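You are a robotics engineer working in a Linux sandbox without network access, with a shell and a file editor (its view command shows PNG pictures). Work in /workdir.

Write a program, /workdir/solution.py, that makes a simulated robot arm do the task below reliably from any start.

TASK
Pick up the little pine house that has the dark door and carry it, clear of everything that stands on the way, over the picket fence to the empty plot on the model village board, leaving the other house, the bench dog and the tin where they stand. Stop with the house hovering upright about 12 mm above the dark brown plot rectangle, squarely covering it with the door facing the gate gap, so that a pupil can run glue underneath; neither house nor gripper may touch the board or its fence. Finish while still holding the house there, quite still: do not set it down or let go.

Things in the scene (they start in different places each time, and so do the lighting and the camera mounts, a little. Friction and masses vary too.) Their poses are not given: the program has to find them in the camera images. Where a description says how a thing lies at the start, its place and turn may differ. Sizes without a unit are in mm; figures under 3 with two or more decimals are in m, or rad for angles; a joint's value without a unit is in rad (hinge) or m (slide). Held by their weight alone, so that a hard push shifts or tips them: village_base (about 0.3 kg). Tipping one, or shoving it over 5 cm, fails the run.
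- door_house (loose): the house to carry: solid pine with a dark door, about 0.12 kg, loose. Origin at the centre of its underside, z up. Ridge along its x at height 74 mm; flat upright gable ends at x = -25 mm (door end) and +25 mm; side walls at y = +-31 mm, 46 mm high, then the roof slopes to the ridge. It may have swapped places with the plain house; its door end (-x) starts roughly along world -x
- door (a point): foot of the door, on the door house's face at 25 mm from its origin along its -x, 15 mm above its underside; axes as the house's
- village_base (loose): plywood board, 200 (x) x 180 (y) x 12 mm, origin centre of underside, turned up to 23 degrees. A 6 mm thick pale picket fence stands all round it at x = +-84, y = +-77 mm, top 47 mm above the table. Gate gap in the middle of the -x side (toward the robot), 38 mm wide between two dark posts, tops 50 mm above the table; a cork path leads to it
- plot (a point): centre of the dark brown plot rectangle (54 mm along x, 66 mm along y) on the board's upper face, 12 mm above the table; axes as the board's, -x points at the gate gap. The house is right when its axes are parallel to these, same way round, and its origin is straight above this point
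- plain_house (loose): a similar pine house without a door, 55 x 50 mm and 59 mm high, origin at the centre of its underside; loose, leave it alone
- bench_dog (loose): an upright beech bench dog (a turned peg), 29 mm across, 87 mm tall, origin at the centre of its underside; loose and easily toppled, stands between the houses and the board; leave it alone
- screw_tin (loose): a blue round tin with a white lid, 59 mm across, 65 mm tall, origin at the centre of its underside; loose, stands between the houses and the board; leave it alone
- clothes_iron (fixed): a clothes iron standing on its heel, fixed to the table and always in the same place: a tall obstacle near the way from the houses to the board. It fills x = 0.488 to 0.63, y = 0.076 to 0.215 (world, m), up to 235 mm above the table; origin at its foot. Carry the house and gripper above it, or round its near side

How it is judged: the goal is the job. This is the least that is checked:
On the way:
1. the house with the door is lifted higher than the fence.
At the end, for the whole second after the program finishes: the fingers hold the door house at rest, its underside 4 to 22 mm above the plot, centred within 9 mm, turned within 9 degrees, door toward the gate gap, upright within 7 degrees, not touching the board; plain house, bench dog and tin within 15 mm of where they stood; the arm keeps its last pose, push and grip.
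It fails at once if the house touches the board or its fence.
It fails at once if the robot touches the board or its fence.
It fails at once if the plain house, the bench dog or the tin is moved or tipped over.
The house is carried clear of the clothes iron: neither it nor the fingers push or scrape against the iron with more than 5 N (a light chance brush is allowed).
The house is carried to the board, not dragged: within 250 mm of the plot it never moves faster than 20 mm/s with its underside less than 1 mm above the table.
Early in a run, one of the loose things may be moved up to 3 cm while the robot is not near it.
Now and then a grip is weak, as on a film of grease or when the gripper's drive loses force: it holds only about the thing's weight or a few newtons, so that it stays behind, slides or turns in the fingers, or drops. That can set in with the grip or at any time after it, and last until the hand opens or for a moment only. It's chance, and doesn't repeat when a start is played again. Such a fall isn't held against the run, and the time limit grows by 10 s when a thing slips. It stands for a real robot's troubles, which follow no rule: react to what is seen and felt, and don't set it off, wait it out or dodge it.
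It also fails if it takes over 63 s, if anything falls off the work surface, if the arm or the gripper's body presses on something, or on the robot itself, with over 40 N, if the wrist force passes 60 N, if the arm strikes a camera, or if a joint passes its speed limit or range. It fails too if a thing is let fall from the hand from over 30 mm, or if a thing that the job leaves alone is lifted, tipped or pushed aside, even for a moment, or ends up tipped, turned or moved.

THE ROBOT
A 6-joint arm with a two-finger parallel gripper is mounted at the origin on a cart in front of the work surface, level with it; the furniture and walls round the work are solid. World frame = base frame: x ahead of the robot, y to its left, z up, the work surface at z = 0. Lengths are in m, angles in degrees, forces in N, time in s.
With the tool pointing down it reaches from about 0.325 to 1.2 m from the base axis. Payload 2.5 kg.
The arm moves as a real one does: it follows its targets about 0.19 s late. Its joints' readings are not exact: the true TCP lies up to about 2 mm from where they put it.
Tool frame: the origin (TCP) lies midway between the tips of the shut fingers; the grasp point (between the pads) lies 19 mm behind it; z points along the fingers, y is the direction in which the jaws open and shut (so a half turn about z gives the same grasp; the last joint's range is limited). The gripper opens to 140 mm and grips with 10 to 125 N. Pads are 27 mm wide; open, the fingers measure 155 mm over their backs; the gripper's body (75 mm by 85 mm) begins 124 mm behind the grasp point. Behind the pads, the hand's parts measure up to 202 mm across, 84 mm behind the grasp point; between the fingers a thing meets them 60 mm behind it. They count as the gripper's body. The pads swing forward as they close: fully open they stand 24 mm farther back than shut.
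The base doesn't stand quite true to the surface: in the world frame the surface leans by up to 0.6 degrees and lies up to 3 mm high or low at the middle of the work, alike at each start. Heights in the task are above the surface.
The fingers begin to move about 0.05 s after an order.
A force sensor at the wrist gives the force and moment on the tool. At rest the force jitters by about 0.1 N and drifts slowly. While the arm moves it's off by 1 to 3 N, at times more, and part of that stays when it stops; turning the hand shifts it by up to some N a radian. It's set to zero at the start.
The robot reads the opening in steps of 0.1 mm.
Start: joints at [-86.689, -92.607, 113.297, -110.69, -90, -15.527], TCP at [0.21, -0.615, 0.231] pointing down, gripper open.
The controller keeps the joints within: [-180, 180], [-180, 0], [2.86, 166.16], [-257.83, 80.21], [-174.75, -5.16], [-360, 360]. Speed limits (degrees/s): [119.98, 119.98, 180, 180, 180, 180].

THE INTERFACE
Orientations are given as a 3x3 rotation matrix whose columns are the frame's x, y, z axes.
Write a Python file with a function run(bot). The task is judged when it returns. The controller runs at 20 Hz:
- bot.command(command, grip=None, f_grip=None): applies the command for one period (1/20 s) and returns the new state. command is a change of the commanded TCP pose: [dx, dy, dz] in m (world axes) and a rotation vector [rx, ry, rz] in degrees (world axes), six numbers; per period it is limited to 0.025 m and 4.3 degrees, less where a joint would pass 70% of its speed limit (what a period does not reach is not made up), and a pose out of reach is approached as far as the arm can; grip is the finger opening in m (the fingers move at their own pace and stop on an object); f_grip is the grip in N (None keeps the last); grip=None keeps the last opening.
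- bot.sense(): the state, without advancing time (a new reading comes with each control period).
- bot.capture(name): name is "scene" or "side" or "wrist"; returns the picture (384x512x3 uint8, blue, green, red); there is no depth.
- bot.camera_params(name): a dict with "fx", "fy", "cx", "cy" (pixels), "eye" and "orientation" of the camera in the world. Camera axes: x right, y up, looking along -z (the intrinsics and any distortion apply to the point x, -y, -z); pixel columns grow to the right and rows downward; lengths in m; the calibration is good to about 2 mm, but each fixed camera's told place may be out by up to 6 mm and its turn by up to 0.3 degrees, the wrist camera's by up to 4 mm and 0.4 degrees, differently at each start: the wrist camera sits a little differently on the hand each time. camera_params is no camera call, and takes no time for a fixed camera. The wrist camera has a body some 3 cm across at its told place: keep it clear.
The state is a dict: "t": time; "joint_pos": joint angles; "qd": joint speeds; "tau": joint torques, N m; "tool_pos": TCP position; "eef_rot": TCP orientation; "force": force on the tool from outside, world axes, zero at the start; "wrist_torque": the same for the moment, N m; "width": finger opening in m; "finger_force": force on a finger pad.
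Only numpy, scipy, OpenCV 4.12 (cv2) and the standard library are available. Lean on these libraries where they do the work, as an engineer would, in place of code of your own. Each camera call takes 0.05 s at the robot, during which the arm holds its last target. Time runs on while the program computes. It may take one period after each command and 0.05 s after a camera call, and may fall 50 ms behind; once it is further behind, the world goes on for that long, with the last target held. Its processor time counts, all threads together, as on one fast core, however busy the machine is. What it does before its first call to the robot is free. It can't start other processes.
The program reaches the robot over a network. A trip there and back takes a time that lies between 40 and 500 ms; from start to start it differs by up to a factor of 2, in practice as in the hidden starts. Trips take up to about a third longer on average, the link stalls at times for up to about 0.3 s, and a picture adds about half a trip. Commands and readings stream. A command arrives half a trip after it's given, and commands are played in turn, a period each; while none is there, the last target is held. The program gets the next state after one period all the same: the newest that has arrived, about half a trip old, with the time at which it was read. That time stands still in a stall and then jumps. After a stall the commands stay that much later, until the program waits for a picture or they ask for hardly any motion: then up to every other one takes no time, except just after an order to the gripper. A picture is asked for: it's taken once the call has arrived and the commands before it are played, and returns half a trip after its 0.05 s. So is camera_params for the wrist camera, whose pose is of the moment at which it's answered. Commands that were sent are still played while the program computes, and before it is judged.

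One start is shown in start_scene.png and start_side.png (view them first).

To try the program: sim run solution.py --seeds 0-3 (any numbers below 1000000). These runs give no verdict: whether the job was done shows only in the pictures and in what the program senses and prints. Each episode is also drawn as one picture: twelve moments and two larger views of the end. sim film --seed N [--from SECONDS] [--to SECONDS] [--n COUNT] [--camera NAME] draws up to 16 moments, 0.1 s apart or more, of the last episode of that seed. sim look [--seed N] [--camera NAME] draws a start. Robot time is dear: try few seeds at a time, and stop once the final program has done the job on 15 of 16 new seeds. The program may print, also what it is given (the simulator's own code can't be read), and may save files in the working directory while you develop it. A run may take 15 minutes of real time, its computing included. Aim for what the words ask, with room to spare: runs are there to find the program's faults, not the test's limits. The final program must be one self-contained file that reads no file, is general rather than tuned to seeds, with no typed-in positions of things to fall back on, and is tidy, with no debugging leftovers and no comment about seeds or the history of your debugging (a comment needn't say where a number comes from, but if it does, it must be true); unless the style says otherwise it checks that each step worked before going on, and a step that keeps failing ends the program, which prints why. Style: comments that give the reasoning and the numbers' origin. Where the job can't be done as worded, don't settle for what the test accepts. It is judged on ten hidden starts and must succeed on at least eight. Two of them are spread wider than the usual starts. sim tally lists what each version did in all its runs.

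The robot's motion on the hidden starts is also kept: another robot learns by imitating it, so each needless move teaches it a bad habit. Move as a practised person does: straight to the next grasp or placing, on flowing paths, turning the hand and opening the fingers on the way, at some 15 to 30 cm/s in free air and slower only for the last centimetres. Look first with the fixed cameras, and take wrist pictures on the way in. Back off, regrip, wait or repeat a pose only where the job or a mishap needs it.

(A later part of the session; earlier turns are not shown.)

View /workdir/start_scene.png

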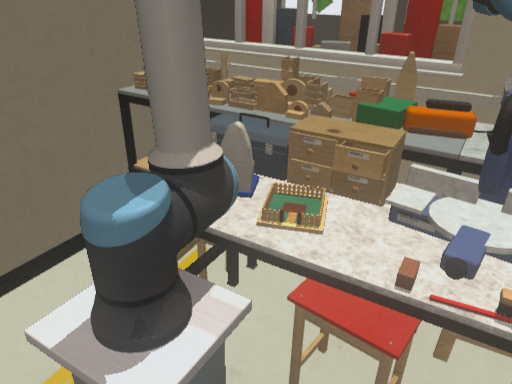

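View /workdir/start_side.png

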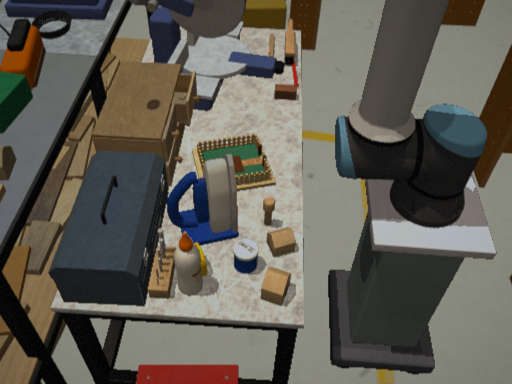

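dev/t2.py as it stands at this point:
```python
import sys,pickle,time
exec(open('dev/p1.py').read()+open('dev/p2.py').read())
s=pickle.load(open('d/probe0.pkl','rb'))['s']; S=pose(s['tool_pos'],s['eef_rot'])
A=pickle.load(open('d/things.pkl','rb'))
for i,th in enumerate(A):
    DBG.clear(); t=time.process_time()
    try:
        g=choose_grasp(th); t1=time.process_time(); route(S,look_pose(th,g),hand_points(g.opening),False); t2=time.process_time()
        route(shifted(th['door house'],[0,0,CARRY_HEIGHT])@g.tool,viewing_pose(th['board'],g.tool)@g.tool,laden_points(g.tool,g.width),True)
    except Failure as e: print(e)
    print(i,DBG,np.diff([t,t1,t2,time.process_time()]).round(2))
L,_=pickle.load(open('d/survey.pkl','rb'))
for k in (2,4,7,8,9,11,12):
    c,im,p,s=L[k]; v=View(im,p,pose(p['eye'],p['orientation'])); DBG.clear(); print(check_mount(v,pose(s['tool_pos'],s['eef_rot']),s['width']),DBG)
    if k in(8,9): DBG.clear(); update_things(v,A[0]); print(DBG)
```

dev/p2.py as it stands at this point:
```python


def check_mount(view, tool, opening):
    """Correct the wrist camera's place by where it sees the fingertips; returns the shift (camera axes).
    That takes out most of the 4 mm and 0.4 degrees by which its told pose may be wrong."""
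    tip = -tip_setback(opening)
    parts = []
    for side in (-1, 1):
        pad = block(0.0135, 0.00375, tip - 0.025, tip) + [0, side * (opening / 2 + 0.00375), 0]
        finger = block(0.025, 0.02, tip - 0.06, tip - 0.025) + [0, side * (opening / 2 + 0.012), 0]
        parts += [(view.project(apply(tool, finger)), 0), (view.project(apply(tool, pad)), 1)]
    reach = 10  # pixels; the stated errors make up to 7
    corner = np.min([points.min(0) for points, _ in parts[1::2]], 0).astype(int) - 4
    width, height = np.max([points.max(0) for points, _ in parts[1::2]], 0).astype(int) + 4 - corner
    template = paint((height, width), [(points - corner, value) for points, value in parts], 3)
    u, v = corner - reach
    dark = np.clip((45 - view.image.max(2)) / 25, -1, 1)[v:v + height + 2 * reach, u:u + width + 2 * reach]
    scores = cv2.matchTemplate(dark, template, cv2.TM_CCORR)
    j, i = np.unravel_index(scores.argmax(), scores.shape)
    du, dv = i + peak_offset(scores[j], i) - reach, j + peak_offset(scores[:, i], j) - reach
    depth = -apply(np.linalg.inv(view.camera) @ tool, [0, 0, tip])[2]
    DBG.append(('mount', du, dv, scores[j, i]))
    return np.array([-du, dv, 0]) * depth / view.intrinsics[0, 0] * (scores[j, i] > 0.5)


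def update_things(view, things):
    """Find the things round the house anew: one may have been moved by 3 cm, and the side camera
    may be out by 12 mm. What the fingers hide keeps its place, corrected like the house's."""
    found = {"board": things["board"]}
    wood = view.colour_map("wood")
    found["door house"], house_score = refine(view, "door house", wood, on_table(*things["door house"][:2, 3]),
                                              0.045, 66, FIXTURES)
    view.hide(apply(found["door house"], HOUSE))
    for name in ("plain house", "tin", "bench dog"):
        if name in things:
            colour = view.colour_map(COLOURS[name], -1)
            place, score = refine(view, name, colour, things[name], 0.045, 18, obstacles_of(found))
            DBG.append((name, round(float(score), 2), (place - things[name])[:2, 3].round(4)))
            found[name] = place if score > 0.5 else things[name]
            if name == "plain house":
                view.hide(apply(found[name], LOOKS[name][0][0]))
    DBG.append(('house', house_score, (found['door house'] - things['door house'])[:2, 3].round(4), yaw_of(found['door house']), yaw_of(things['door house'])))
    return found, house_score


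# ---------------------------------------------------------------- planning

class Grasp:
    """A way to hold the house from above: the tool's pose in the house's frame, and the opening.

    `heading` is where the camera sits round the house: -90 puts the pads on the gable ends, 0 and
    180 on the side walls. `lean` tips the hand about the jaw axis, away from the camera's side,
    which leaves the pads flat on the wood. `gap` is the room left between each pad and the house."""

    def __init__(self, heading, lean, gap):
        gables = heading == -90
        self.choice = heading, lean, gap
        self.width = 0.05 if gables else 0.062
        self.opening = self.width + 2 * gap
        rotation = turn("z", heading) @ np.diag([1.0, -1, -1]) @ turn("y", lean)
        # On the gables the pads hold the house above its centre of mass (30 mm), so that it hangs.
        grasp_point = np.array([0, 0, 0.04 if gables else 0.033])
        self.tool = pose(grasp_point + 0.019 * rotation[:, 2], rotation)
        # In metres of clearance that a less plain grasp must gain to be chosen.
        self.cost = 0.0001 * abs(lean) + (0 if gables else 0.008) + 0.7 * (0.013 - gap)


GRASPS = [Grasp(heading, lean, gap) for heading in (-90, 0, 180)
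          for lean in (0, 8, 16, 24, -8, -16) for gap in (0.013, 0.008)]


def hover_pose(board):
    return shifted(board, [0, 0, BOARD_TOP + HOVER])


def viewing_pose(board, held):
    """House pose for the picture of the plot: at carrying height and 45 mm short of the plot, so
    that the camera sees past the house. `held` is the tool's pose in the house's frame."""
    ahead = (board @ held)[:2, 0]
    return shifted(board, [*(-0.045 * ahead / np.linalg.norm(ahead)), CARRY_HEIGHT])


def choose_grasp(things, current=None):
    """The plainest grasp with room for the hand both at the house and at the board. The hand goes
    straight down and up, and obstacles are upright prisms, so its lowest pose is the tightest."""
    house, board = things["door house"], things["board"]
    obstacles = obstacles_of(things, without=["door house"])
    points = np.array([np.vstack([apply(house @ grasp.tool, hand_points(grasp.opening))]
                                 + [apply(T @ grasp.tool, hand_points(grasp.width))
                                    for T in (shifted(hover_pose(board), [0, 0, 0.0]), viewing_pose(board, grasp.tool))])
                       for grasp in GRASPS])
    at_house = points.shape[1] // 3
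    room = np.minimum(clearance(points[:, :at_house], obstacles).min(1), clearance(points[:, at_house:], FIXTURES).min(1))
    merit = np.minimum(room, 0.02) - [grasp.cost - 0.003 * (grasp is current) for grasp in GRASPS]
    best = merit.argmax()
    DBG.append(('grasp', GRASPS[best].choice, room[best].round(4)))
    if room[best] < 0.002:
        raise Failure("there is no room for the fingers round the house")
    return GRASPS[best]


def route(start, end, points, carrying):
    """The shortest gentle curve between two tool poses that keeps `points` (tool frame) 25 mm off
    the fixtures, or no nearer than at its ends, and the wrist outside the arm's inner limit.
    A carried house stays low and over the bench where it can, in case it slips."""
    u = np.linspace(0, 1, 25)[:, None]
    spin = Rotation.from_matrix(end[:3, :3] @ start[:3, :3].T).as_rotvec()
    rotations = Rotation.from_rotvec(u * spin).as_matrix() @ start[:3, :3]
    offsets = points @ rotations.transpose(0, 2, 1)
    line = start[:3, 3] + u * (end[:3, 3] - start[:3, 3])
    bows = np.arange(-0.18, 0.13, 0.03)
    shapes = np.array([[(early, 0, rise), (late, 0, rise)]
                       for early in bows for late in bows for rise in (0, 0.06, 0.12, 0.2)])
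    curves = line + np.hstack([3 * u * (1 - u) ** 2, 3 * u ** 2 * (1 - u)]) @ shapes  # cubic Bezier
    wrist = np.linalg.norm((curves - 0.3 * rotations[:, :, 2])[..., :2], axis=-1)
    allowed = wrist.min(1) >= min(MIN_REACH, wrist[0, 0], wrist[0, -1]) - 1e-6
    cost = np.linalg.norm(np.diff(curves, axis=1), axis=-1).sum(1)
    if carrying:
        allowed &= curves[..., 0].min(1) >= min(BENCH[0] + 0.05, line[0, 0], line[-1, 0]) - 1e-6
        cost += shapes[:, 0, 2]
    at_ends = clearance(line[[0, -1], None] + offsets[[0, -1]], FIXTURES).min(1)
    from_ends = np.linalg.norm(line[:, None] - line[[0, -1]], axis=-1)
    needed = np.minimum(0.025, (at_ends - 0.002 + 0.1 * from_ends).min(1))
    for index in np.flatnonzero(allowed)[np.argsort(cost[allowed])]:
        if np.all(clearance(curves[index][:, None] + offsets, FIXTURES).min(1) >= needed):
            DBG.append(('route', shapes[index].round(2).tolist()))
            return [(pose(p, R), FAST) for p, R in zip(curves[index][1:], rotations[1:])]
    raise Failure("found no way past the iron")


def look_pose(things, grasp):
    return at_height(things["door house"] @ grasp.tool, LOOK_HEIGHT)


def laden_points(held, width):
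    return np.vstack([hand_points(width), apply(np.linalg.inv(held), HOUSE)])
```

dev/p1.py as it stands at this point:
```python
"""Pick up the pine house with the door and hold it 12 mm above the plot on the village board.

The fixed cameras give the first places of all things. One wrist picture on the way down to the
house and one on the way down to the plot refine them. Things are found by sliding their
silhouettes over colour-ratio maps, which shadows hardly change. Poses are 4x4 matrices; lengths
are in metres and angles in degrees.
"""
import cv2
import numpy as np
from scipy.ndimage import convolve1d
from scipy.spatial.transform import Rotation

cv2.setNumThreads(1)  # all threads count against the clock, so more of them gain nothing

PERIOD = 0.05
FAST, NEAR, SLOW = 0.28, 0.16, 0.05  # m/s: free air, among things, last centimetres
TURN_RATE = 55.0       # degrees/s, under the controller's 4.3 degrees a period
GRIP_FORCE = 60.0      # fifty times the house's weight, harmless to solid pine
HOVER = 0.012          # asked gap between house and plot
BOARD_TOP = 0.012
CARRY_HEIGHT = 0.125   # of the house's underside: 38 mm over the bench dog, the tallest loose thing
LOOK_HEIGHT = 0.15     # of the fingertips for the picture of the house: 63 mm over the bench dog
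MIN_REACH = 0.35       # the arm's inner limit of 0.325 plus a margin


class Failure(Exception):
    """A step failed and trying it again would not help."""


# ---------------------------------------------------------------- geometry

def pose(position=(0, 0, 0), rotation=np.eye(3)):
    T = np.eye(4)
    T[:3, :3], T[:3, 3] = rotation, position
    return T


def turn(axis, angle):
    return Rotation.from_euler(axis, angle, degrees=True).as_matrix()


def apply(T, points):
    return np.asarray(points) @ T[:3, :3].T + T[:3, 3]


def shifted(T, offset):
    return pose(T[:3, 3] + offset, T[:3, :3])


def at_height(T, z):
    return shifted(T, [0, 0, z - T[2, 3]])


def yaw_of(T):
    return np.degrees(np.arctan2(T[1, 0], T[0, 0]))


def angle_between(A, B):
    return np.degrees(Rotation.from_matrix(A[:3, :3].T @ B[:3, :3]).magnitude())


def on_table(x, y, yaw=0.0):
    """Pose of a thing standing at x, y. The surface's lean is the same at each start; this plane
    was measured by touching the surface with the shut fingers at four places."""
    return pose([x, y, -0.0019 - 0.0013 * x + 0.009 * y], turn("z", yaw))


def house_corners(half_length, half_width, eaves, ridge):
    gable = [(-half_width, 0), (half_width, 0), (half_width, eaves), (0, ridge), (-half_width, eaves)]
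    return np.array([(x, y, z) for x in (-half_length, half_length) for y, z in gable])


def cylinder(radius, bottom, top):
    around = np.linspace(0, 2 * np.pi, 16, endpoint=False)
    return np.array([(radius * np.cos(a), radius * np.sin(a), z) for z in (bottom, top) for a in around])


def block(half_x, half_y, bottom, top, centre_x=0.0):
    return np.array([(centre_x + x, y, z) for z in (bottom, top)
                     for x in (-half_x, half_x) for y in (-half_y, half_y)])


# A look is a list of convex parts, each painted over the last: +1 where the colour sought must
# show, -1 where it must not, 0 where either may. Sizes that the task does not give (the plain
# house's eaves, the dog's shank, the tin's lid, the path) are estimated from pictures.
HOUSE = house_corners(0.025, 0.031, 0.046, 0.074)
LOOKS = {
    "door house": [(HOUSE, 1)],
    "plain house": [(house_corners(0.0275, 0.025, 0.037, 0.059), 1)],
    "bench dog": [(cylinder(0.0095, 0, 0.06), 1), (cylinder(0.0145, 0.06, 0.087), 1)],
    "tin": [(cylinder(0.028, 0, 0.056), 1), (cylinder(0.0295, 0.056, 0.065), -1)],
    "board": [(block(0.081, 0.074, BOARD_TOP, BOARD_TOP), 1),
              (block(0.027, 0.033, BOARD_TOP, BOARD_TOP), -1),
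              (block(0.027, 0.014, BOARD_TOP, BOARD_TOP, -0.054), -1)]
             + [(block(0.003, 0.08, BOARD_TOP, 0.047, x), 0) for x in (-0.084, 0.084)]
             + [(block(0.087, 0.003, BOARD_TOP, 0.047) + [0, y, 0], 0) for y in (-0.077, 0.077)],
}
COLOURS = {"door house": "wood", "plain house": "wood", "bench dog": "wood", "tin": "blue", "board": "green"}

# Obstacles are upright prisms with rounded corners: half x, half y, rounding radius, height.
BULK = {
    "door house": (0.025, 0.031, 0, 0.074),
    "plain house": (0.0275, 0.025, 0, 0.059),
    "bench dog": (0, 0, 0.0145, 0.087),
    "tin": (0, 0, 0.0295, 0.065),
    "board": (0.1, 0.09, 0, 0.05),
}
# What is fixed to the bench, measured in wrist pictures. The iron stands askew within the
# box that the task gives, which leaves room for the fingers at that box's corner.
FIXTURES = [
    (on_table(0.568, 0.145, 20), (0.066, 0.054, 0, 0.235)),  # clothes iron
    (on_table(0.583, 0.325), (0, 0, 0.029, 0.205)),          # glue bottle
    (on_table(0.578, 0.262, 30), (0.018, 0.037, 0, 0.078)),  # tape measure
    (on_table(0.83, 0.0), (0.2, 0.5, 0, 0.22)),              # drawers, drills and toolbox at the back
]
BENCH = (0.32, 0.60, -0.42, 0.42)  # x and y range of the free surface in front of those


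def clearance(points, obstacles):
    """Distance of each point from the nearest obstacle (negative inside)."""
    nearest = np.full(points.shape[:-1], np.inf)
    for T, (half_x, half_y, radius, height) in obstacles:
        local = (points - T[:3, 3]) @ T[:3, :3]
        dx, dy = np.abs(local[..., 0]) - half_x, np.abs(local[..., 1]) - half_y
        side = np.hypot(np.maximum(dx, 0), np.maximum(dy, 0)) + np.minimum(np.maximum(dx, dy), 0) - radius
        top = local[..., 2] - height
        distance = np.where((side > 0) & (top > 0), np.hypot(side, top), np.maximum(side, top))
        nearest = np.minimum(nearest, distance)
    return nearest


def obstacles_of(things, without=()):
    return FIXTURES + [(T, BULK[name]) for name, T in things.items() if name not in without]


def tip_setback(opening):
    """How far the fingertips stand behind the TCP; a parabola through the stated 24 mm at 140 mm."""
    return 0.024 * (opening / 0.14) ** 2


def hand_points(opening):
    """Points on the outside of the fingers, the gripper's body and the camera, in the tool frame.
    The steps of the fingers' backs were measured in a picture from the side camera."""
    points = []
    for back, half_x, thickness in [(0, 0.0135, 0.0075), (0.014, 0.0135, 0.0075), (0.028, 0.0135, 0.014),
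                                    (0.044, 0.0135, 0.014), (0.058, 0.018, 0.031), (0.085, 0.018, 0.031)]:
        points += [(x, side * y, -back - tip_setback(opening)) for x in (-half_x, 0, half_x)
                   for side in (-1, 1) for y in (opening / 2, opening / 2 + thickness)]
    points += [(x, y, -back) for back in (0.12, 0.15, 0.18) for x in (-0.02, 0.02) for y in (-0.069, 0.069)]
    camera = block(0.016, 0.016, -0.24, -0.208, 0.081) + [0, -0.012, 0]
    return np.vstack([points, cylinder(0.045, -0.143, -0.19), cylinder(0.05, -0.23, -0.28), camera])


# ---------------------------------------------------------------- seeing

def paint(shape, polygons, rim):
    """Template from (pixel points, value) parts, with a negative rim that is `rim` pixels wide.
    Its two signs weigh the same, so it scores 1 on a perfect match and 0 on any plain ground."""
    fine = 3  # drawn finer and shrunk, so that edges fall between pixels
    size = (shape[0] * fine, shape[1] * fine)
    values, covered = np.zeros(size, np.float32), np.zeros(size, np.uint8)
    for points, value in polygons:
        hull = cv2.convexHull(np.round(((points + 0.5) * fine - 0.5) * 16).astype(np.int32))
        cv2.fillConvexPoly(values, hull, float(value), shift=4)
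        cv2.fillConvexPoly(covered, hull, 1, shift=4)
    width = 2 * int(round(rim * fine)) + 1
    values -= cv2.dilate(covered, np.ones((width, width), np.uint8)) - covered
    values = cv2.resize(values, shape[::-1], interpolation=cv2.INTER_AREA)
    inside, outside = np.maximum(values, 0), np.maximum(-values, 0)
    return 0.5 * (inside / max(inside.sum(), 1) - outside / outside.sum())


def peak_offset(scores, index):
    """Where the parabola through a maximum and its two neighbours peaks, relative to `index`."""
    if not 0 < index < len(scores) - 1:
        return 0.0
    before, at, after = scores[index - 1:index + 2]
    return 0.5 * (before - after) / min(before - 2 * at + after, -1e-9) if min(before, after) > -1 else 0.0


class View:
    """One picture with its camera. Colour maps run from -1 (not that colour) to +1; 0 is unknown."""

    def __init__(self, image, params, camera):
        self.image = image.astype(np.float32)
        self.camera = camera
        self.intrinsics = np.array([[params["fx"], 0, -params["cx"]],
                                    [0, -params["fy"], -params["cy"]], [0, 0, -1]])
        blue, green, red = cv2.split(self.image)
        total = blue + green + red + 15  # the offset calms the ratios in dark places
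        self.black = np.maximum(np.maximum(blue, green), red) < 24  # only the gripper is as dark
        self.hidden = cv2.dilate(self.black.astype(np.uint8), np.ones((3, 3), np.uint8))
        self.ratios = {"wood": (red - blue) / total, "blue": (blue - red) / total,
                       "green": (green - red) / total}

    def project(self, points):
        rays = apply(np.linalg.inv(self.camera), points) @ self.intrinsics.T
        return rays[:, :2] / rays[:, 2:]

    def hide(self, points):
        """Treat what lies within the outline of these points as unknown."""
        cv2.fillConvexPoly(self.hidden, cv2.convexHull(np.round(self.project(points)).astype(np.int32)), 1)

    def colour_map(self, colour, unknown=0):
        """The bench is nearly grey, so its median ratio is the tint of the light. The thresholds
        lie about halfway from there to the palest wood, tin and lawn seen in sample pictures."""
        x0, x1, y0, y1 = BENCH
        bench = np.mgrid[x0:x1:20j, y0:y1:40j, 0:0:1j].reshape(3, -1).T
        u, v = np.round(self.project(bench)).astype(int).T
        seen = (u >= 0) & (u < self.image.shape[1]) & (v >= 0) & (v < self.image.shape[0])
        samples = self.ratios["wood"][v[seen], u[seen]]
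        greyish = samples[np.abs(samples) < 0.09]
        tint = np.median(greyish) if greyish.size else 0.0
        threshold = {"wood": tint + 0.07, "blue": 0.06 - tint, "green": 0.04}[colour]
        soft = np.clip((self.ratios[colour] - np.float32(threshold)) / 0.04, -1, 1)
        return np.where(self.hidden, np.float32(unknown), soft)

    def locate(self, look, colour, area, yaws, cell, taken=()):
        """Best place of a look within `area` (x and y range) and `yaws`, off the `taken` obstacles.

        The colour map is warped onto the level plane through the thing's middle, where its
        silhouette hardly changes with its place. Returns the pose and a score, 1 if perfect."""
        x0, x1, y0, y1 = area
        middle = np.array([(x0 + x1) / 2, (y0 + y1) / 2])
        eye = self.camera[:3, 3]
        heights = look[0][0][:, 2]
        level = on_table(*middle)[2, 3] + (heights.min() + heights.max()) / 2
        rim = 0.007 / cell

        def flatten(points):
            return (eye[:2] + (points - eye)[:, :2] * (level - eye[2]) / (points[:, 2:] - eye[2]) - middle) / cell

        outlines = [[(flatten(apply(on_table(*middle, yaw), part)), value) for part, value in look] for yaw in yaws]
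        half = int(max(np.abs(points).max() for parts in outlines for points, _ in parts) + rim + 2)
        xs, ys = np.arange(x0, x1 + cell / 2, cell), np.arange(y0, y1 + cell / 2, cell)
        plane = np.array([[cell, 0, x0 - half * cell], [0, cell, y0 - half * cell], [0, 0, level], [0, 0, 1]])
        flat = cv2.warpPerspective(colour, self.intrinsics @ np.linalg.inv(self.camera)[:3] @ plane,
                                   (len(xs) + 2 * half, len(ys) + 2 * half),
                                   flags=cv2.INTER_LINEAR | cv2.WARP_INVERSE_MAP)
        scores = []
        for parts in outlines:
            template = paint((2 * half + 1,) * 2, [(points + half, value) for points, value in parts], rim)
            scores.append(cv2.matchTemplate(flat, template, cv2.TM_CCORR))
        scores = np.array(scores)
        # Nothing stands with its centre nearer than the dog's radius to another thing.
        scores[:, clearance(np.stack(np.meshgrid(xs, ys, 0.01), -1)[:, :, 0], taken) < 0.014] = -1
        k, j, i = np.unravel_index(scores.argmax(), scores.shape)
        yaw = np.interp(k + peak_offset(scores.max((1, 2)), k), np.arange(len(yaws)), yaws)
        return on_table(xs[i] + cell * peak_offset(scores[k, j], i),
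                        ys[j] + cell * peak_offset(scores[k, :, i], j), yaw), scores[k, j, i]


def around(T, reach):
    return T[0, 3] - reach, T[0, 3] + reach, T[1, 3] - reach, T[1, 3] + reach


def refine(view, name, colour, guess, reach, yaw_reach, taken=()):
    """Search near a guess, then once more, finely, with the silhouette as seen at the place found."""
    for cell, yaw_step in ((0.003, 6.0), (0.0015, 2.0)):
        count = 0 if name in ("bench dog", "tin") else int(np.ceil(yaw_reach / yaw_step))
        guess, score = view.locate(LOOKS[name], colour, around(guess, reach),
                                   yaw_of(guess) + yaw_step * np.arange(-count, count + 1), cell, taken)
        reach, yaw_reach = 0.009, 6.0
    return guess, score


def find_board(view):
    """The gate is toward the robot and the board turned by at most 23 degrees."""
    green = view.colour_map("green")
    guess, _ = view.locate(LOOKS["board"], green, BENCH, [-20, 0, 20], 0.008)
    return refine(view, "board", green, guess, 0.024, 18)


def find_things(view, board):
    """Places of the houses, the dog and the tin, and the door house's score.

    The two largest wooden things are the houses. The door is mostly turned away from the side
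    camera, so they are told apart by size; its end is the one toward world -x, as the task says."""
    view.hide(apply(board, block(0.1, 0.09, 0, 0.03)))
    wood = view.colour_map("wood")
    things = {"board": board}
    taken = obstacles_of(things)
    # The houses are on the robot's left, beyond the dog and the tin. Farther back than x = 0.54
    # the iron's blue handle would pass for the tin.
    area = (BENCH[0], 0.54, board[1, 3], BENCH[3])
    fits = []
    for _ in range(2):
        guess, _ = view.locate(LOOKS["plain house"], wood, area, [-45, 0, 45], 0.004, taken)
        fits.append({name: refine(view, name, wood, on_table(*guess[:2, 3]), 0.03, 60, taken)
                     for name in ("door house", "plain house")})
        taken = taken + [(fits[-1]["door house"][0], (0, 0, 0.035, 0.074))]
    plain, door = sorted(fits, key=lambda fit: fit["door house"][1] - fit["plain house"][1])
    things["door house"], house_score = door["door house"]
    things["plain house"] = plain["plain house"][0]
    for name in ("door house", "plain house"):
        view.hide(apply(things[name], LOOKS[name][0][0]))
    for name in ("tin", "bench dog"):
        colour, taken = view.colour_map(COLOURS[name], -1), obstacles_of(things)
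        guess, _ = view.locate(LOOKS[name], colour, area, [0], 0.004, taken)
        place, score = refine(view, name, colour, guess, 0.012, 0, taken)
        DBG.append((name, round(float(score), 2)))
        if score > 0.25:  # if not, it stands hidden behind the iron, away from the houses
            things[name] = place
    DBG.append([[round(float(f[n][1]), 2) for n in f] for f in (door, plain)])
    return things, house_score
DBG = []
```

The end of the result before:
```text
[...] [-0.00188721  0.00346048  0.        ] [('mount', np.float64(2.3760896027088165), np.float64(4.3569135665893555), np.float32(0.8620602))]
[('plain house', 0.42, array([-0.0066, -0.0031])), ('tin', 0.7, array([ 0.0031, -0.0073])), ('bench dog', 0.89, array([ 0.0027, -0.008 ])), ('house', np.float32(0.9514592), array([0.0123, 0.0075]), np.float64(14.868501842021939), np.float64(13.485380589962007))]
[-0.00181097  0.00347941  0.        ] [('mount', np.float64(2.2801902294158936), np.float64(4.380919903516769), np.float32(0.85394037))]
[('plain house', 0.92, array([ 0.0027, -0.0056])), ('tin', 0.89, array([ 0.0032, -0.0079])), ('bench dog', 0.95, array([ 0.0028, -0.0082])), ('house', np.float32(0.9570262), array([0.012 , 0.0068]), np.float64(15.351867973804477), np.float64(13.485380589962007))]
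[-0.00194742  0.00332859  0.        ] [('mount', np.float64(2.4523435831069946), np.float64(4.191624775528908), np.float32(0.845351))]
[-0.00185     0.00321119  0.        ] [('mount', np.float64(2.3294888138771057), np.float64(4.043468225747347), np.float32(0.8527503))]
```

```bash
cd /workdir; python3 - <<'E'
s=open('dev/p2.py').read()
s=s.replace("u = np.linspace(0, 1, 25)[:, None]","u = np.linspace(0, 1, 41)[:, None]")
a=s.index("    bows = np"); b=s.index("    wrist = np")
s=s[:a]+'''    # The curve leaves the straight line by offsets chosen where it passes the iron's two sides.
    passes = np.sort((np.array([0.04, 0.19]) - line[0, 1]) / (line[-1, 1] - line[0, 1] + 1e-9))
    first = np.clip(passes[0], 0.2, 0.7)
    knots = [0, first, np.clip(passes[1], first + 0.2, 0.9), 1]
    bows = np.arange(-0.12, 0.07, 0.015)
    shapes = np.array([[(0, 0, 0), (early, 0, rise), (late, 0, rise), (0, 0, 0)]
                       for early in bows for late in bows if abs(early - late) < 0.07
                       for rise in (0, 0.04, 0.08, 0.13)])
    curves = line + PchipInterpolator(knots, shapes, axis=1)(u[:, 0])
'''+s[b:]
s=s.replace("cost += shapes[:, 0, 2]","cost += shapes[:, 1, 2]").replace("shapes[index].round(2)","shapes[index,1:3].round(3)")
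s=s.replace('''        if np.all(clearance(curves[index][:, None] + offsets, FIXTURES).min(1) >= needed):''','''        if all(np.all(clearance(curves[index, some, None] + offsets[some], FIXTURES).min(1) >= needed[some])
               for some in (np.s_[::4], np.s_[:])):  # a quick look first''')
s=s.replace("np.minimum(room, 0.02)","np.minimum(room, 0.016)").replace("0 if gables else 0.008","0 if gables else 0.007")
open('dev/p2.py','w').write(s)
s=open('dev/p1.py').read()
s=s.replace("from scipy.ndimage","from scipy.interpolate import PchipInterpolator\nfrom scipy.ndimage")
s=s.replace("LOOK_HEIGHT = 0.15     # of the fingertips for the picture of the house: 63 mm over the bench dog","LOOK_HEIGHT = 0.19     # of the fingertips for the picture of the house: the knuckles pass over the iron")
open('dev/p1.py','w').write(s)
E
python3 dev/t2.py | head -36 | sed 's/np.float64//g'
```

```text
0 [('grasp', (-90, -8, 0.013), (0.0091)), ('route', [[0.015, 0.0, 0.0], [0.0, 0.0, 0.0]]), ('route', [[-0.015, 0.0, 0.0], [-0.015, 0.0, 0.0]])] [0.02 0.   0.01]
1 [('grasp', (-90, 0, 0.013), (0.0456)), ('route', [[0.015, 0.0, 0.0], [0.0, 0.0, 0.0]]), ('route', [[-0.045, 0.0, 0.0], [-0.03, 0.0, 0.0]])] [0.02 0.   0.01]
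2 [('grasp', (-90, 0, 0.013), (0.0431)), ('route', [[0.045, 0.0, 0.0], [0.015, 0.0, 0.0]]), ('route', [[-0.06, 0.0, 0.0], [-0.06, 0.0, 0.0]])] [0.02 0.   0.02]
3 [('grasp', (-90, -8, 0.013), (0.0156)), ('route', [[-0.015, 0.0, 0.0], [-0.045, 0.0, 0.0]]), ('route', [[-0.09, 0.0, 0.0], [-0.045, 0.0, 0.0]])] [0.02 0.01 0.02]
4 [('grasp', (-90, 0, 0.013), (0.0507)), ('route', [[0.015, 0.0, 0.0], [0.0, 0.0, 0.0]]), ('route', [[-0.06, 0.0, 0.0], [-0.03, 0.0, 0.0]])] [0.02 0.   0.02]
5 [('grasp', (-90, 0, 0.013), (0.0336)), ('route', [[0.015, 0.0, 0.0], [0.0, 0.0, 0.0]]), ('route', [[0.0, 0.0, 0.0], [0.0, 0.0, 0.0]])] [0.02 0.   0.  ]
6 [('grasp', (-90, 0, 0.013), (0.039)), ('route', [[0.015, 0.0, 0.0], [0.0, 0.0, 0.0]]), ('route', [[-0.015, 0.0, 0.0], [-0.015, 0.0, 0.0]])] [0.02 0.   0.01]
7 [('grasp', (-90, 0, 0.013), (0.042)), ('route', [[0.015, 0.0, 0.0], [0.0, 0.0, 0.0]]), ('route', [[-0.075, 0.0, 0.0], [-0.09, 0.0, 0.0]])] [0.02 0.   0.03]
8 [('grasp', (-90, 0, 0.013), (0.0224)), ('route', [[0.03, 0.0, 0.0], [0.015, 0.0, 0.0]]), ('route', [[0.0, 0.0, 0.0], [0.0, 0.0, 0.0]])] [0.02 0.   0.  ]
9 [('grasp', (-90, 16, 0.013), (0.0178)), ('route', [[0.015, 0.0, 0.04], [-0.03, 0.0, 0.04]]), ('route', [[-0.06, 0.0, 0.04], [-0.09, 0.0, 0.04]])] [0.02 0.01 0.06]
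10 [('grasp', (-90, 0, 0.013), (0.032)), ('route', [[0.045, 0.0, 0.0], [0.015, 0.0, 0.0]]), ('route', [[-0.015, 0.0, 0.0], [-0.03, 0.0, 0.0]])] [0.02 0.   0.01]
11 [('grasp', (-90, 0, 0.013), (0.0479)), ('route', [[0.03, 0.0, 0.0], [0.015, 0.0, 0.0]]), ('route', [[-0.015, 0.0, 0.0], [-0.015, 0.0, 0.0]])] [0.02 0.   0.01]
12 [('grasp', (-90, 0, 0.013), (0.0573)), ('route', [[0.015, 0.0, 0.0], [0.0, 0.0, 0.0]]), ('route', [[-0.045, 0.0, 0.0], [-0.015, 0.0, 0.0]])] [0.02 0.   0.01]
13 [('grasp', (-90, -16, 0.013), (0.0176)), ('route', [[-0.015, 0.0, 0.0], [-0.03, 0.0, 0.0]]), ('route', [[-0.075, 0.0, 0.0], [-0.045, 0.0, 0.0]])] [0.02 0.01 0.02]
14 [('grasp', (0, 16, 0.013), (0.0195)), ('route', [[0.03, 0.0, 0.0], [-0.03, 0.0, 0.0]]), ('route', [[-0.045, 0.0, 0.0], [-0.015, 0.0, 0.0]])] [0.02 0.01 0.01]
15 [('grasp', (-90, 0, 0.013), (0.0355)), ('route', [[0.045, 0.0, 0.0], [0.015, 0.0, 0.0]]), ('route', [[-0.015, 0.0, 0.0], [-0.015, 0.0, 0.0]])] [0.02 0.   0.01]
16 [('grasp', (-90, 0, 0.013), (0.0384)), ('route', [[0.0, 0.0, 0.0], [-0.015, 0.0, 0.0]]), ('route', [[-0.06, 0.0, 0.0], [-0.045, 0.0, 0.0]])] [0.02 0.01 0.02]
17 [('grasp', (180, 0, 0.013), (0.0169)), ('route', [[0.0, 0.0, 0.0], [0.0, 0.0, 0.0]]), ('route', [[0.0, 0.0, 0.0], [0.0, 0.0, 0.0]])] [0.02 0.   0.  ]
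18 [('grasp', (-90, 16, 0.008), (0.0145)), ('route', [[-0.015, 0.0, 0.0], [-0.045, 0.0, 0.0]]), ('route', [[-0.075, 0.0, 0.0], [-0.075, 0.0, 0.0]])] [0.02 0.01 0.03]
19 [('grasp', (-90, 0, 0.013), (0.0593)), ('route', [[0.03, 0.0, 0.0], [0.015, 0.0, 0.0]]), ('route', [[-0.045, 0.0, 0.0], [-0.03, 0.0, 0.0]])] [0.02 0.   0.01]
20 [('grasp', (-90, 24, 0.013), (0.0148)), ('route', [[0.015, 0.0, 0.0], [-0.045, 0.0, 0.0]]), ('route', [[-0.075, 0.0, 0.0], [-0.09, 0.0, 0.0]])] [0.02 0.01 0.03]
found no way past the iron
21 [('grasp', (-90, 24, 0.008), (0.0136)), ('route', [[-0.03, 0.0, 0.04], [-0.06, 0.0, 0.04]])] [0.02 0.04 0.14]
22 [('grasp', (-90, 0, 0.013), (0.0824)), ('route', [[0.03, 0.0, 0.0], [0.015, 0.0, 0.0]]), ('route', [[-0.015, 0.0, 0.0], [-0.015, 0.0, 0.0]])] [0.02 0.   0.  ]
23 [('grasp', (0, 0, 0.013), (0.0172)), ('route', [[0.0, 0.0, 0.0], [0.0, 0.0, 0.0]]), ('route', [[-0.045, 0.0, 0.0], [-0.03, 0.0, 0.0]])] [0.02 0.   0.01]
24 [('grasp', (-90, 0, 0.013), (0.0473)), ('route', [[0.015, 0.0, 0.0], [0.0, 0.0, 0.0]]), ('route', [[-0.06, 0.0, 0.0], [-0.045, 0.0, 0.0]])] [0.02 0.   0.02]
25 [('grasp', (-90, 0, 0.013), (0.0378)), ('route', [[0.0, 0.0, 0.0], [-0.015, 0.0, 0.0]]), ('route', [[-0.03, 0.0, 0.0], [0.0, 0.0, 0.0]])] [0.02 0.01 0.01]
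26 [('grasp', (0, 0, 0.013), (0.0172)), ('route', [[0.0, 0.0, 0.0], [0.0, 0.0, 0.0]]), ('route', [[-0.03, 0.0, 0.0], [-0.015, 0.0, 0.0]])] [0.02 0.   0.01]
27 [('grasp', (-90, 0, 0.013), (0.038)), ('route', [[0.0, 0.0, 0.0], [-0.015, 0.0, 0.0]]), ('route', [[-0.06, 0.0, 0.0], [-0.03, 0.0, 0.0]])] [0.02 0.01 0.02]
28 [('grasp', (-90, 8, 0.013), (0.0175)), ('route', [[0.0, 0.0, 0.0], [-0.03, 0.0, 0.0]]), ('route', [[-0.09, 0.0, 0.0], [-0.045, 0.0, 0.0]])] [0.02 0.01 0.02]
29 [('grasp', (-90, 0, 0.013), (0.0528)), ('route', [[0.03, 0.0, 0.0], [0.015, 0.0, 0.0]]), ('route', [[-0.015, 0.0, 0.0], [-0.015, 0.0, 0.0]])] [0.02 0.   0.01]
[-0.00189822  0.00230745  0.        ] [('mount', (2.574265033006668), (3.129243776202202), np.float32(0.87029594))]
[-0.00204351  0.00366528  0.        ] [('mount', (2.573582351207733), (4.6160314083099365), np.float32(0.84741986))]
[-0.00202412  0.00359396  0.        ] [('mount', (2.548652619123459), (4.525294214487076), np.float32(0.8603039))]
[-0.00188721  0.00346048  0.        ] [('mount', (2.3760896027088165), (4.3569135665893555), np.float32(0.8620602))]
[('plain house', 0.42, array([-0.0066, -0.0031])), ('tin', 0.7, array([ 0.0031, -0.0073])), ('bench dog', 0.89, array([ 0.0027, -0.008 ])), ('house', np.float32(0.9514592), array([0.0123, 0.0075]), (14.868501842021939), (13.485380589962007))]
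```

```bash
cd /workdir; python3 - <<'E'
s=open('dev/p2.py').read()
s=s.replace("np.clip(passes[0], 0.2, 0.7)","np.clip(passes[0], 0.12, 0.7)").replace("np.minimum(0.025, (at","np.minimum(0.022, (at").replace("(tool frame) 25 mm","(tool frame) 22 mm")
s=s.replace('''    raise Failure("found no way past the iron")''','''    return [(at_height(start, 0.33), FAST), (at_height(end, 0.33), FAST), (end, FAST)]  # over the iron''')
open('dev/p2.py','w').write(s)
E
python3 dev/t2.py | sed -n '10p;21,22p' | sed 's/np.float64//g'
cat > dev/p3.py <<'E'


# ---------------------------------------------------------------- moving

class Arm:
    """Keeps track of the commanded pose, streams smooth motions and takes the pictures."""

    def __init__(self, bot):
        self.bot = bot
        self.state = bot.sense()
        self.target = self.tool()
        params = bot.camera_params("wrist")
        self.wrist_params = params
        self.mount = np.linalg.inv(self.target) @ pose(params["eye"], params["orientation"])

    def tool(self):
        return pose(self.state["tool_pos"], self.state["eef_rot"])

    def step(self, target, **grip):
        spin = Rotation.from_matrix(target[:3, :3] @ self.target[:3, :3].T).as_rotvec(degrees=True)
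        self.state = self.bot.command(np.r_[target[:3, 3] - self.target[:3, 3], spin], **grip)
        self.target = target

    def follow(self, waypoints, **grip):
        """Move through (pose, speed) waypoints without stopping. Smoothing the timed path over
        0.45 s rounds its corners and gives a gentle start and stop."""
        start = self.target
        times, rows, last = [0.0], [np.r_[start[:3, 3], 0, 0, 0]], start
        for T, speed in waypoints:
            duration = max(np.linalg.norm(T[:3, 3] - last[:3, 3]) / speed, angle_between(last, T) / TURN_RATE)
            times.append(times[-1] + duration + 1e-6)
            rows.append(np.r_[T[:3, 3], Rotation.from_matrix(T[:3, :3] @ start[:3, :3].T).as_rotvec()])
            last = T
        window = np.hanning(11)[1:-1]
        clock = np.arange(-3, np.ceil(times[-1] / PERIOD) + 5) * PERIOD
        path = np.column_stack([np.interp(clock, times, column) for column in np.transpose(rows)])
        for row in convolve1d(path, window / window.sum(), axis=0, mode="nearest"):
            self.step(pose(row[:3], Rotation.from_rotvec(row[3:]).as_matrix() @ start[:3, :3]), **grip)
            grip = {}

    def settle(self):
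        """Let the lagging arm come within 2 mm of its target. The rest is gone by the time the
        next order or picture call reaches the robot."""
        for _ in range(30):
            if (np.linalg.norm(self.state["tool_pos"] - self.target[:3, 3]) < 0.002
                    and angle_between(self.tool(), self.target) < 0.5):
                return
            self.step(self.target)
        raise Failure("the arm did not reach its target")

    def close(self):
        """Shut the fingers; returns their opening once it no longer changes."""
        widths = []
        for _ in range(40):
            self.step(self.target, **({} if widths else {"grip": 0.0, "f_grip": GRIP_FORCE}))
            widths.append(self.state["width"])
            if len(widths) > 3 and widths[0] - widths[-1] > 0.004 and widths[-3] - widths[-1] < 0.0003 \
                    and self.state["finger_force"] > 0.5 * GRIP_FORCE:
                break
        return widths[-1]

    def fixed_view(self, name):
        params = self.bot.camera_params(name)
        return View(self.bot.capture(name), params, pose(params["eye"], params["orientation"]))

    def wrist_view(self):
        self.settle()
        image = self.bot.capture("wrist")
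        self.state = self.bot.sense()
        return View(image, self.wrist_params, self.tool() @ self.mount)


# ---------------------------------------------------------------- the job

def run(bot):
    arm = Arm(bot)
    board, score = find_board(arm.fixed_view("scene"))
    things, house_score = find_things(arm.fixed_view("side"), board)
    DBG.append(('first', score, house_score))
    grasp = choose_grasp(things)
    arm.follow(route(arm.target, look_pose(things, grasp), hand_points(grasp.opening), False), grip=grasp.opening)
    view = arm.wrist_view()
    arm.mount = arm.mount @ pose(check_mount(view, arm.tool(), arm.state["width"]))
    view.camera = arm.tool() @ arm.mount
    things, score = update_things(view, things)
    grasp = choose_grasp(things, grasp)
    goal = things["door house"] @ grasp.tool
    arm.follow([(at_height(goal, 0.115), NEAR), (shifted(goal, [0, 0, 0.012]), NEAR), (goal, SLOW)], grip=grasp.opening)
    width = arm.close()
    held = grasp.tool
    view = arm.wrist_view()
    DBG.append(('held', width, held.tolist(), arm.mount.tolist()))
    top = shifted(goal, [0, 0, CARRY_HEIGHT])
    arm.follow([(shifted(goal, [0, 0, 0.008]), SLOW), (top, NEAR)] + route(top, viewing_pose(board, held) @ held, laden_points(held, width), True))
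    view = arm.wrist_view()
    view.hide(apply(arm.tool() @ np.linalg.inv(held), HOUSE * 1.05))
    new, score = refine(view, "board", view.colour_map("green"), board, 0.045, 18)
    DBG.append(('board', score, (new - board)[:2, 3], yaw_of(new) - yaw_of(board)))
    goal = hover_pose(new) @ held
    arm.follow([(shifted(goal, [0, 0, 0.05]), NEAR), (shifted(goal, [0, 0, 0.015]), NEAR), (goal, SLOW)])
    view = arm.wrist_view()
    DBG.append(('goal', new.tolist()))
E
cat > dev/tail.py <<'E'

import pickle, time as _time, os
class Rec:
    def __init__(s,b): s.b=b; s.log=[]; s.pics=[]
    def command(s,*a,**k): r=s.b.command(*a,**k); s.log.append((r,a,k)); return r
    def sense(s): return s.b.sense()
    def camera_params(s,n): return s.b.camera_params(n)
    def capture(s,n):
        t=s.b.sense(); im=s.b.capture(n); s.pics.append((n,im,s.b.sense(),t)); return im
_run=run
def run(bot):
    r=Rec(bot)
    try: _run(r)
    finally:
        n=len(r.pics)
        for _ in range(10): r.command(np.zeros(6))
        for c in ('wrist','side','scene'): r.capture(c)
        P={c:bot.camera_params(c) for c in ('wrist','side','scene')}
        k=int(P['side']['fx']*1000)
        pickle.dump(dict(log=r.log,pics=r.pics,P=P,dbg=DBG,end=bot.sense()),open(f'd/run_{k}.pkl','wb'))
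        print('key',k,'pics at',[(p[0],round(p[2]['t'],2)) for p in r.pics[:n]])
        for d in DBG:
            if d[0] not in('held','goal'): print(str(d).replace('np.float64','').replace('np.float32',''))
E
cat dev/p1.py dev/p2.py dev/p3.py dev/tail.py > dev/a.py; sim run dev/a.py --seeds 0-3
```

```text
9 [('grasp', (-90, 16, 0.013), (0.0178)), ('route', [[0.015, 0.0, 0.0], [-0.03, 0.0, 0.0]]), ('route', [[-0.06, 0.0, 0.0], [-0.09, 0.0, 0.0]])] [0.02 0.01 0.03]
20 [('grasp', (-90, 24, 0.013), (0.0148)), ('route', [[0.015, 0.0, 0.04], [-0.03, 0.0, 0.04]]), ('route', [[-0.075, 0.0, 0.0], [-0.09, 0.0, 0.0]])] [0.02 0.01 0.03]
21 [('grasp', (-90, 24, 0.008), (0.0136)), ('route', [[-0.03, 0.0, 0.04], [-0.045, 0.0, 0.04]]), ('route', [[-0.075, 0.0, 0.04], [-0.075, 0.0, 0.04]])] [0.02 0.03 0.04]
seed 0: ran (15.87 s, 0.23 s of it while the program computed)
  peaks (forces smoothed over 0.04 s; joint_speed as a share of its limit): {'wrist_N': 19.06, 'joint_speed': 0.37}
  printed:
    key 514052 pics at [('scene', 0.23), ('side', 0.46), ('wrist', 4.65), ('wrist', 8.21), ('wrist', 11.71), ('wrist', 13.39)]
    ('tin', 0.91)
    ('bench dog', 0.86)
    [[0.93, 0.76], [0.76, 0.92]]
    ('first', (0.9347231), (0.92593616))
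    ('grasp', (-90, -8, 0.013), (0.0086))
    ('route', [[0.015, 0.0, 0.0], [0.0, 0.0, 0.0]])
    ('mount', (2.316952109336853), (4.28629794716835), (0.85639906))
    ('plain house', 0.95, array([ 0.0052, -0.0083]))
    ('tin', -0.0, array([-0.054 , -0.0322]))
    ('bench dog', 0.95, array([ 0.0051, -0.0112]))
    ('house', (0.9541095), array([0.0141, 0.004 ]), (15.858835995197301), (14.135977268218998))
    ('grasp', (0, 0, 0.013), (0.0184))
    ('route', [[0.0, 0.0, 0.0], [0.0, 0.0, 0.0]])
    ('board', (0.8142516), array([0.0026568 , 0.00207838]), (0.9015926793217695))
seed 1: ran (15.0 s, 0.19 s of it while the program computed)
  peaks (forces smoothed over 0.04 s; joint_speed as a share of its limit): {'wrist_N': 16.0, 'joint_speed': 0.4}
  printed:
    key 514052 pics at [('scene', 0.28), ('side', 0.52), ('wrist', 4.92), ('wrist', 7.28), ('wrist', 10.56), ('wrist', 12.34)]
    ('tin', 0.93)
    ('bench dog', 0.85)
    [[0.93, 0.73], [0.76, 0.93]]
    ('first', (0.9704646), (0.92887074))
    ('grasp', (-90, 0, 0.013), (0.0483))
    ('route', [[0.0, 0.0, 0.0], [0.0, 0.0, 0.0]])
    ('mount', (-4.854122653603554), (8.758169665932655), (0.5373198))
    ('plain house', 0.96, array([-0.0024, -0.0023]))
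    ('tin', 0.07, array([-0.0014, -0.0023]))
    ('bench dog', 0.9, array([-0.0025, -0.0027]))
    ('house', (0.9536842), array([-0.012, -0.021]), (-26.441012173891068), (-24.553333446383473))
    ('grasp', (-90, 0, 0.013), (0.0348))
    ('route', [[-0.03, 0.0, 0.0], [-0.015, 0.0, 0.0]])
    ('board', (0.8680507), array([-7.60836519e-05, -6.59147053e-03]), (0.3331309892237222))
seed 2: ran (15.0 s, 0.17 s of it while the program computed)
  peaks (forces smoothed over 0.04 s; joint_speed as a share of its limit): {'wrist_N': 16.17, 'joint_speed': 0.4}
  printed:
    key 514052 pics at [('scene', 0.26), ('side', 0.47), ('wrist', 5.08), ('wrist', 7.42), ('wrist', 10.73), ('wrist', 12.41)]
    ('tin', 0.86)
    ('bench dog', 0.86)
    [[0.93, 0.82], [0.75, 0.91]]
    ('first', (0.9357571), (0.92912585))
    ('grasp', (-90, 0, 0.013), (0.0433))
    ('route', [[0.03, 0.0, 0.0], [0.015, 0.0, 0.0]])
    ('mount', (1.8889865055680275), (5.320348113775253), (0.876689))
    ('plain house', 0.95, array([-0.0091, -0.0124]))
    ('tin', 0.61, array([-0.0088, -0.0131]))
    ('bench dog', 0.07, array([-0.0372,  0.0278]))
    ('house', (0.84492636), array([-0.0086, -0.0124]), (-18.71769750118256), (-16.330187207087874))
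    ('grasp', (-90, 0, 0.013), (0.0433))
    ('route', [[-0.045, 0.0, 0.0], [-0.06, 0.0, 0.0]])
    ('board', (0.74641657), array([0.01162688, 0.01974649]), (-0.24475055607035756))
seed 3: ran (14.86 s, 0.17 s of it while the program computed)
  peaks (forces smoothed over 0.04 s; joint_speed as a share of its limit): {'wrist_N': 13.49, 'joint_speed': 0.39}
  printed:
    key 514052 pics at [('scene', 0.22), ('side', 0.38), ('wrist', 4.88), ('wrist', 7.15), ('wrist', 10.73), ('wrist', 12.41)]
    ('tin', 0.91)
    ('bench dog', 0.87)
    [[0.92, 0.68], [0.75, 0.93]]
    ('first', (0.9588957), (0.9216025))
    ('grasp', (-90, -8, 0.013), (0.0185))
    ('route', [[-0.015, 0.0, 0.0], [-0.045, 0.0, 0.0]])
    ('mount', (0.8855265155434608), (1.3057162463665009), (0.8487774))
    ('plain house', 0.96, array([-0.0008,  0.0011]))
    ('tin', 0.02, array([0.005 , 0.0007]))
    ('bench dog', 0.95, array([-0.0012,  0.0012]))
    ('house', (0.9545209), array([-0.0214,  0.0016]), (-43.37563057243824), (-42.99451656639576))
    ('grasp', (-90, -8, 0.013), (0.0349))
    ('route', [[-0.075, 0.0, 0.0], [-0.045, 0.0, 0.0]])
    ('board', (0.9052753), array([ 0.00039484, -0.0052736 ]), (0.24751297757029445))
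seed 0 drawn, picture: /workdir/pics/film_7_0.png
seed 1 drawn, picture: /workdir/pics/film_7_1.png
seed 2 drawn, picture: /workdir/pics/film_7_2.png
seed 3 drawn, picture: /workdir/pics/film_7_3.png
4 run
```

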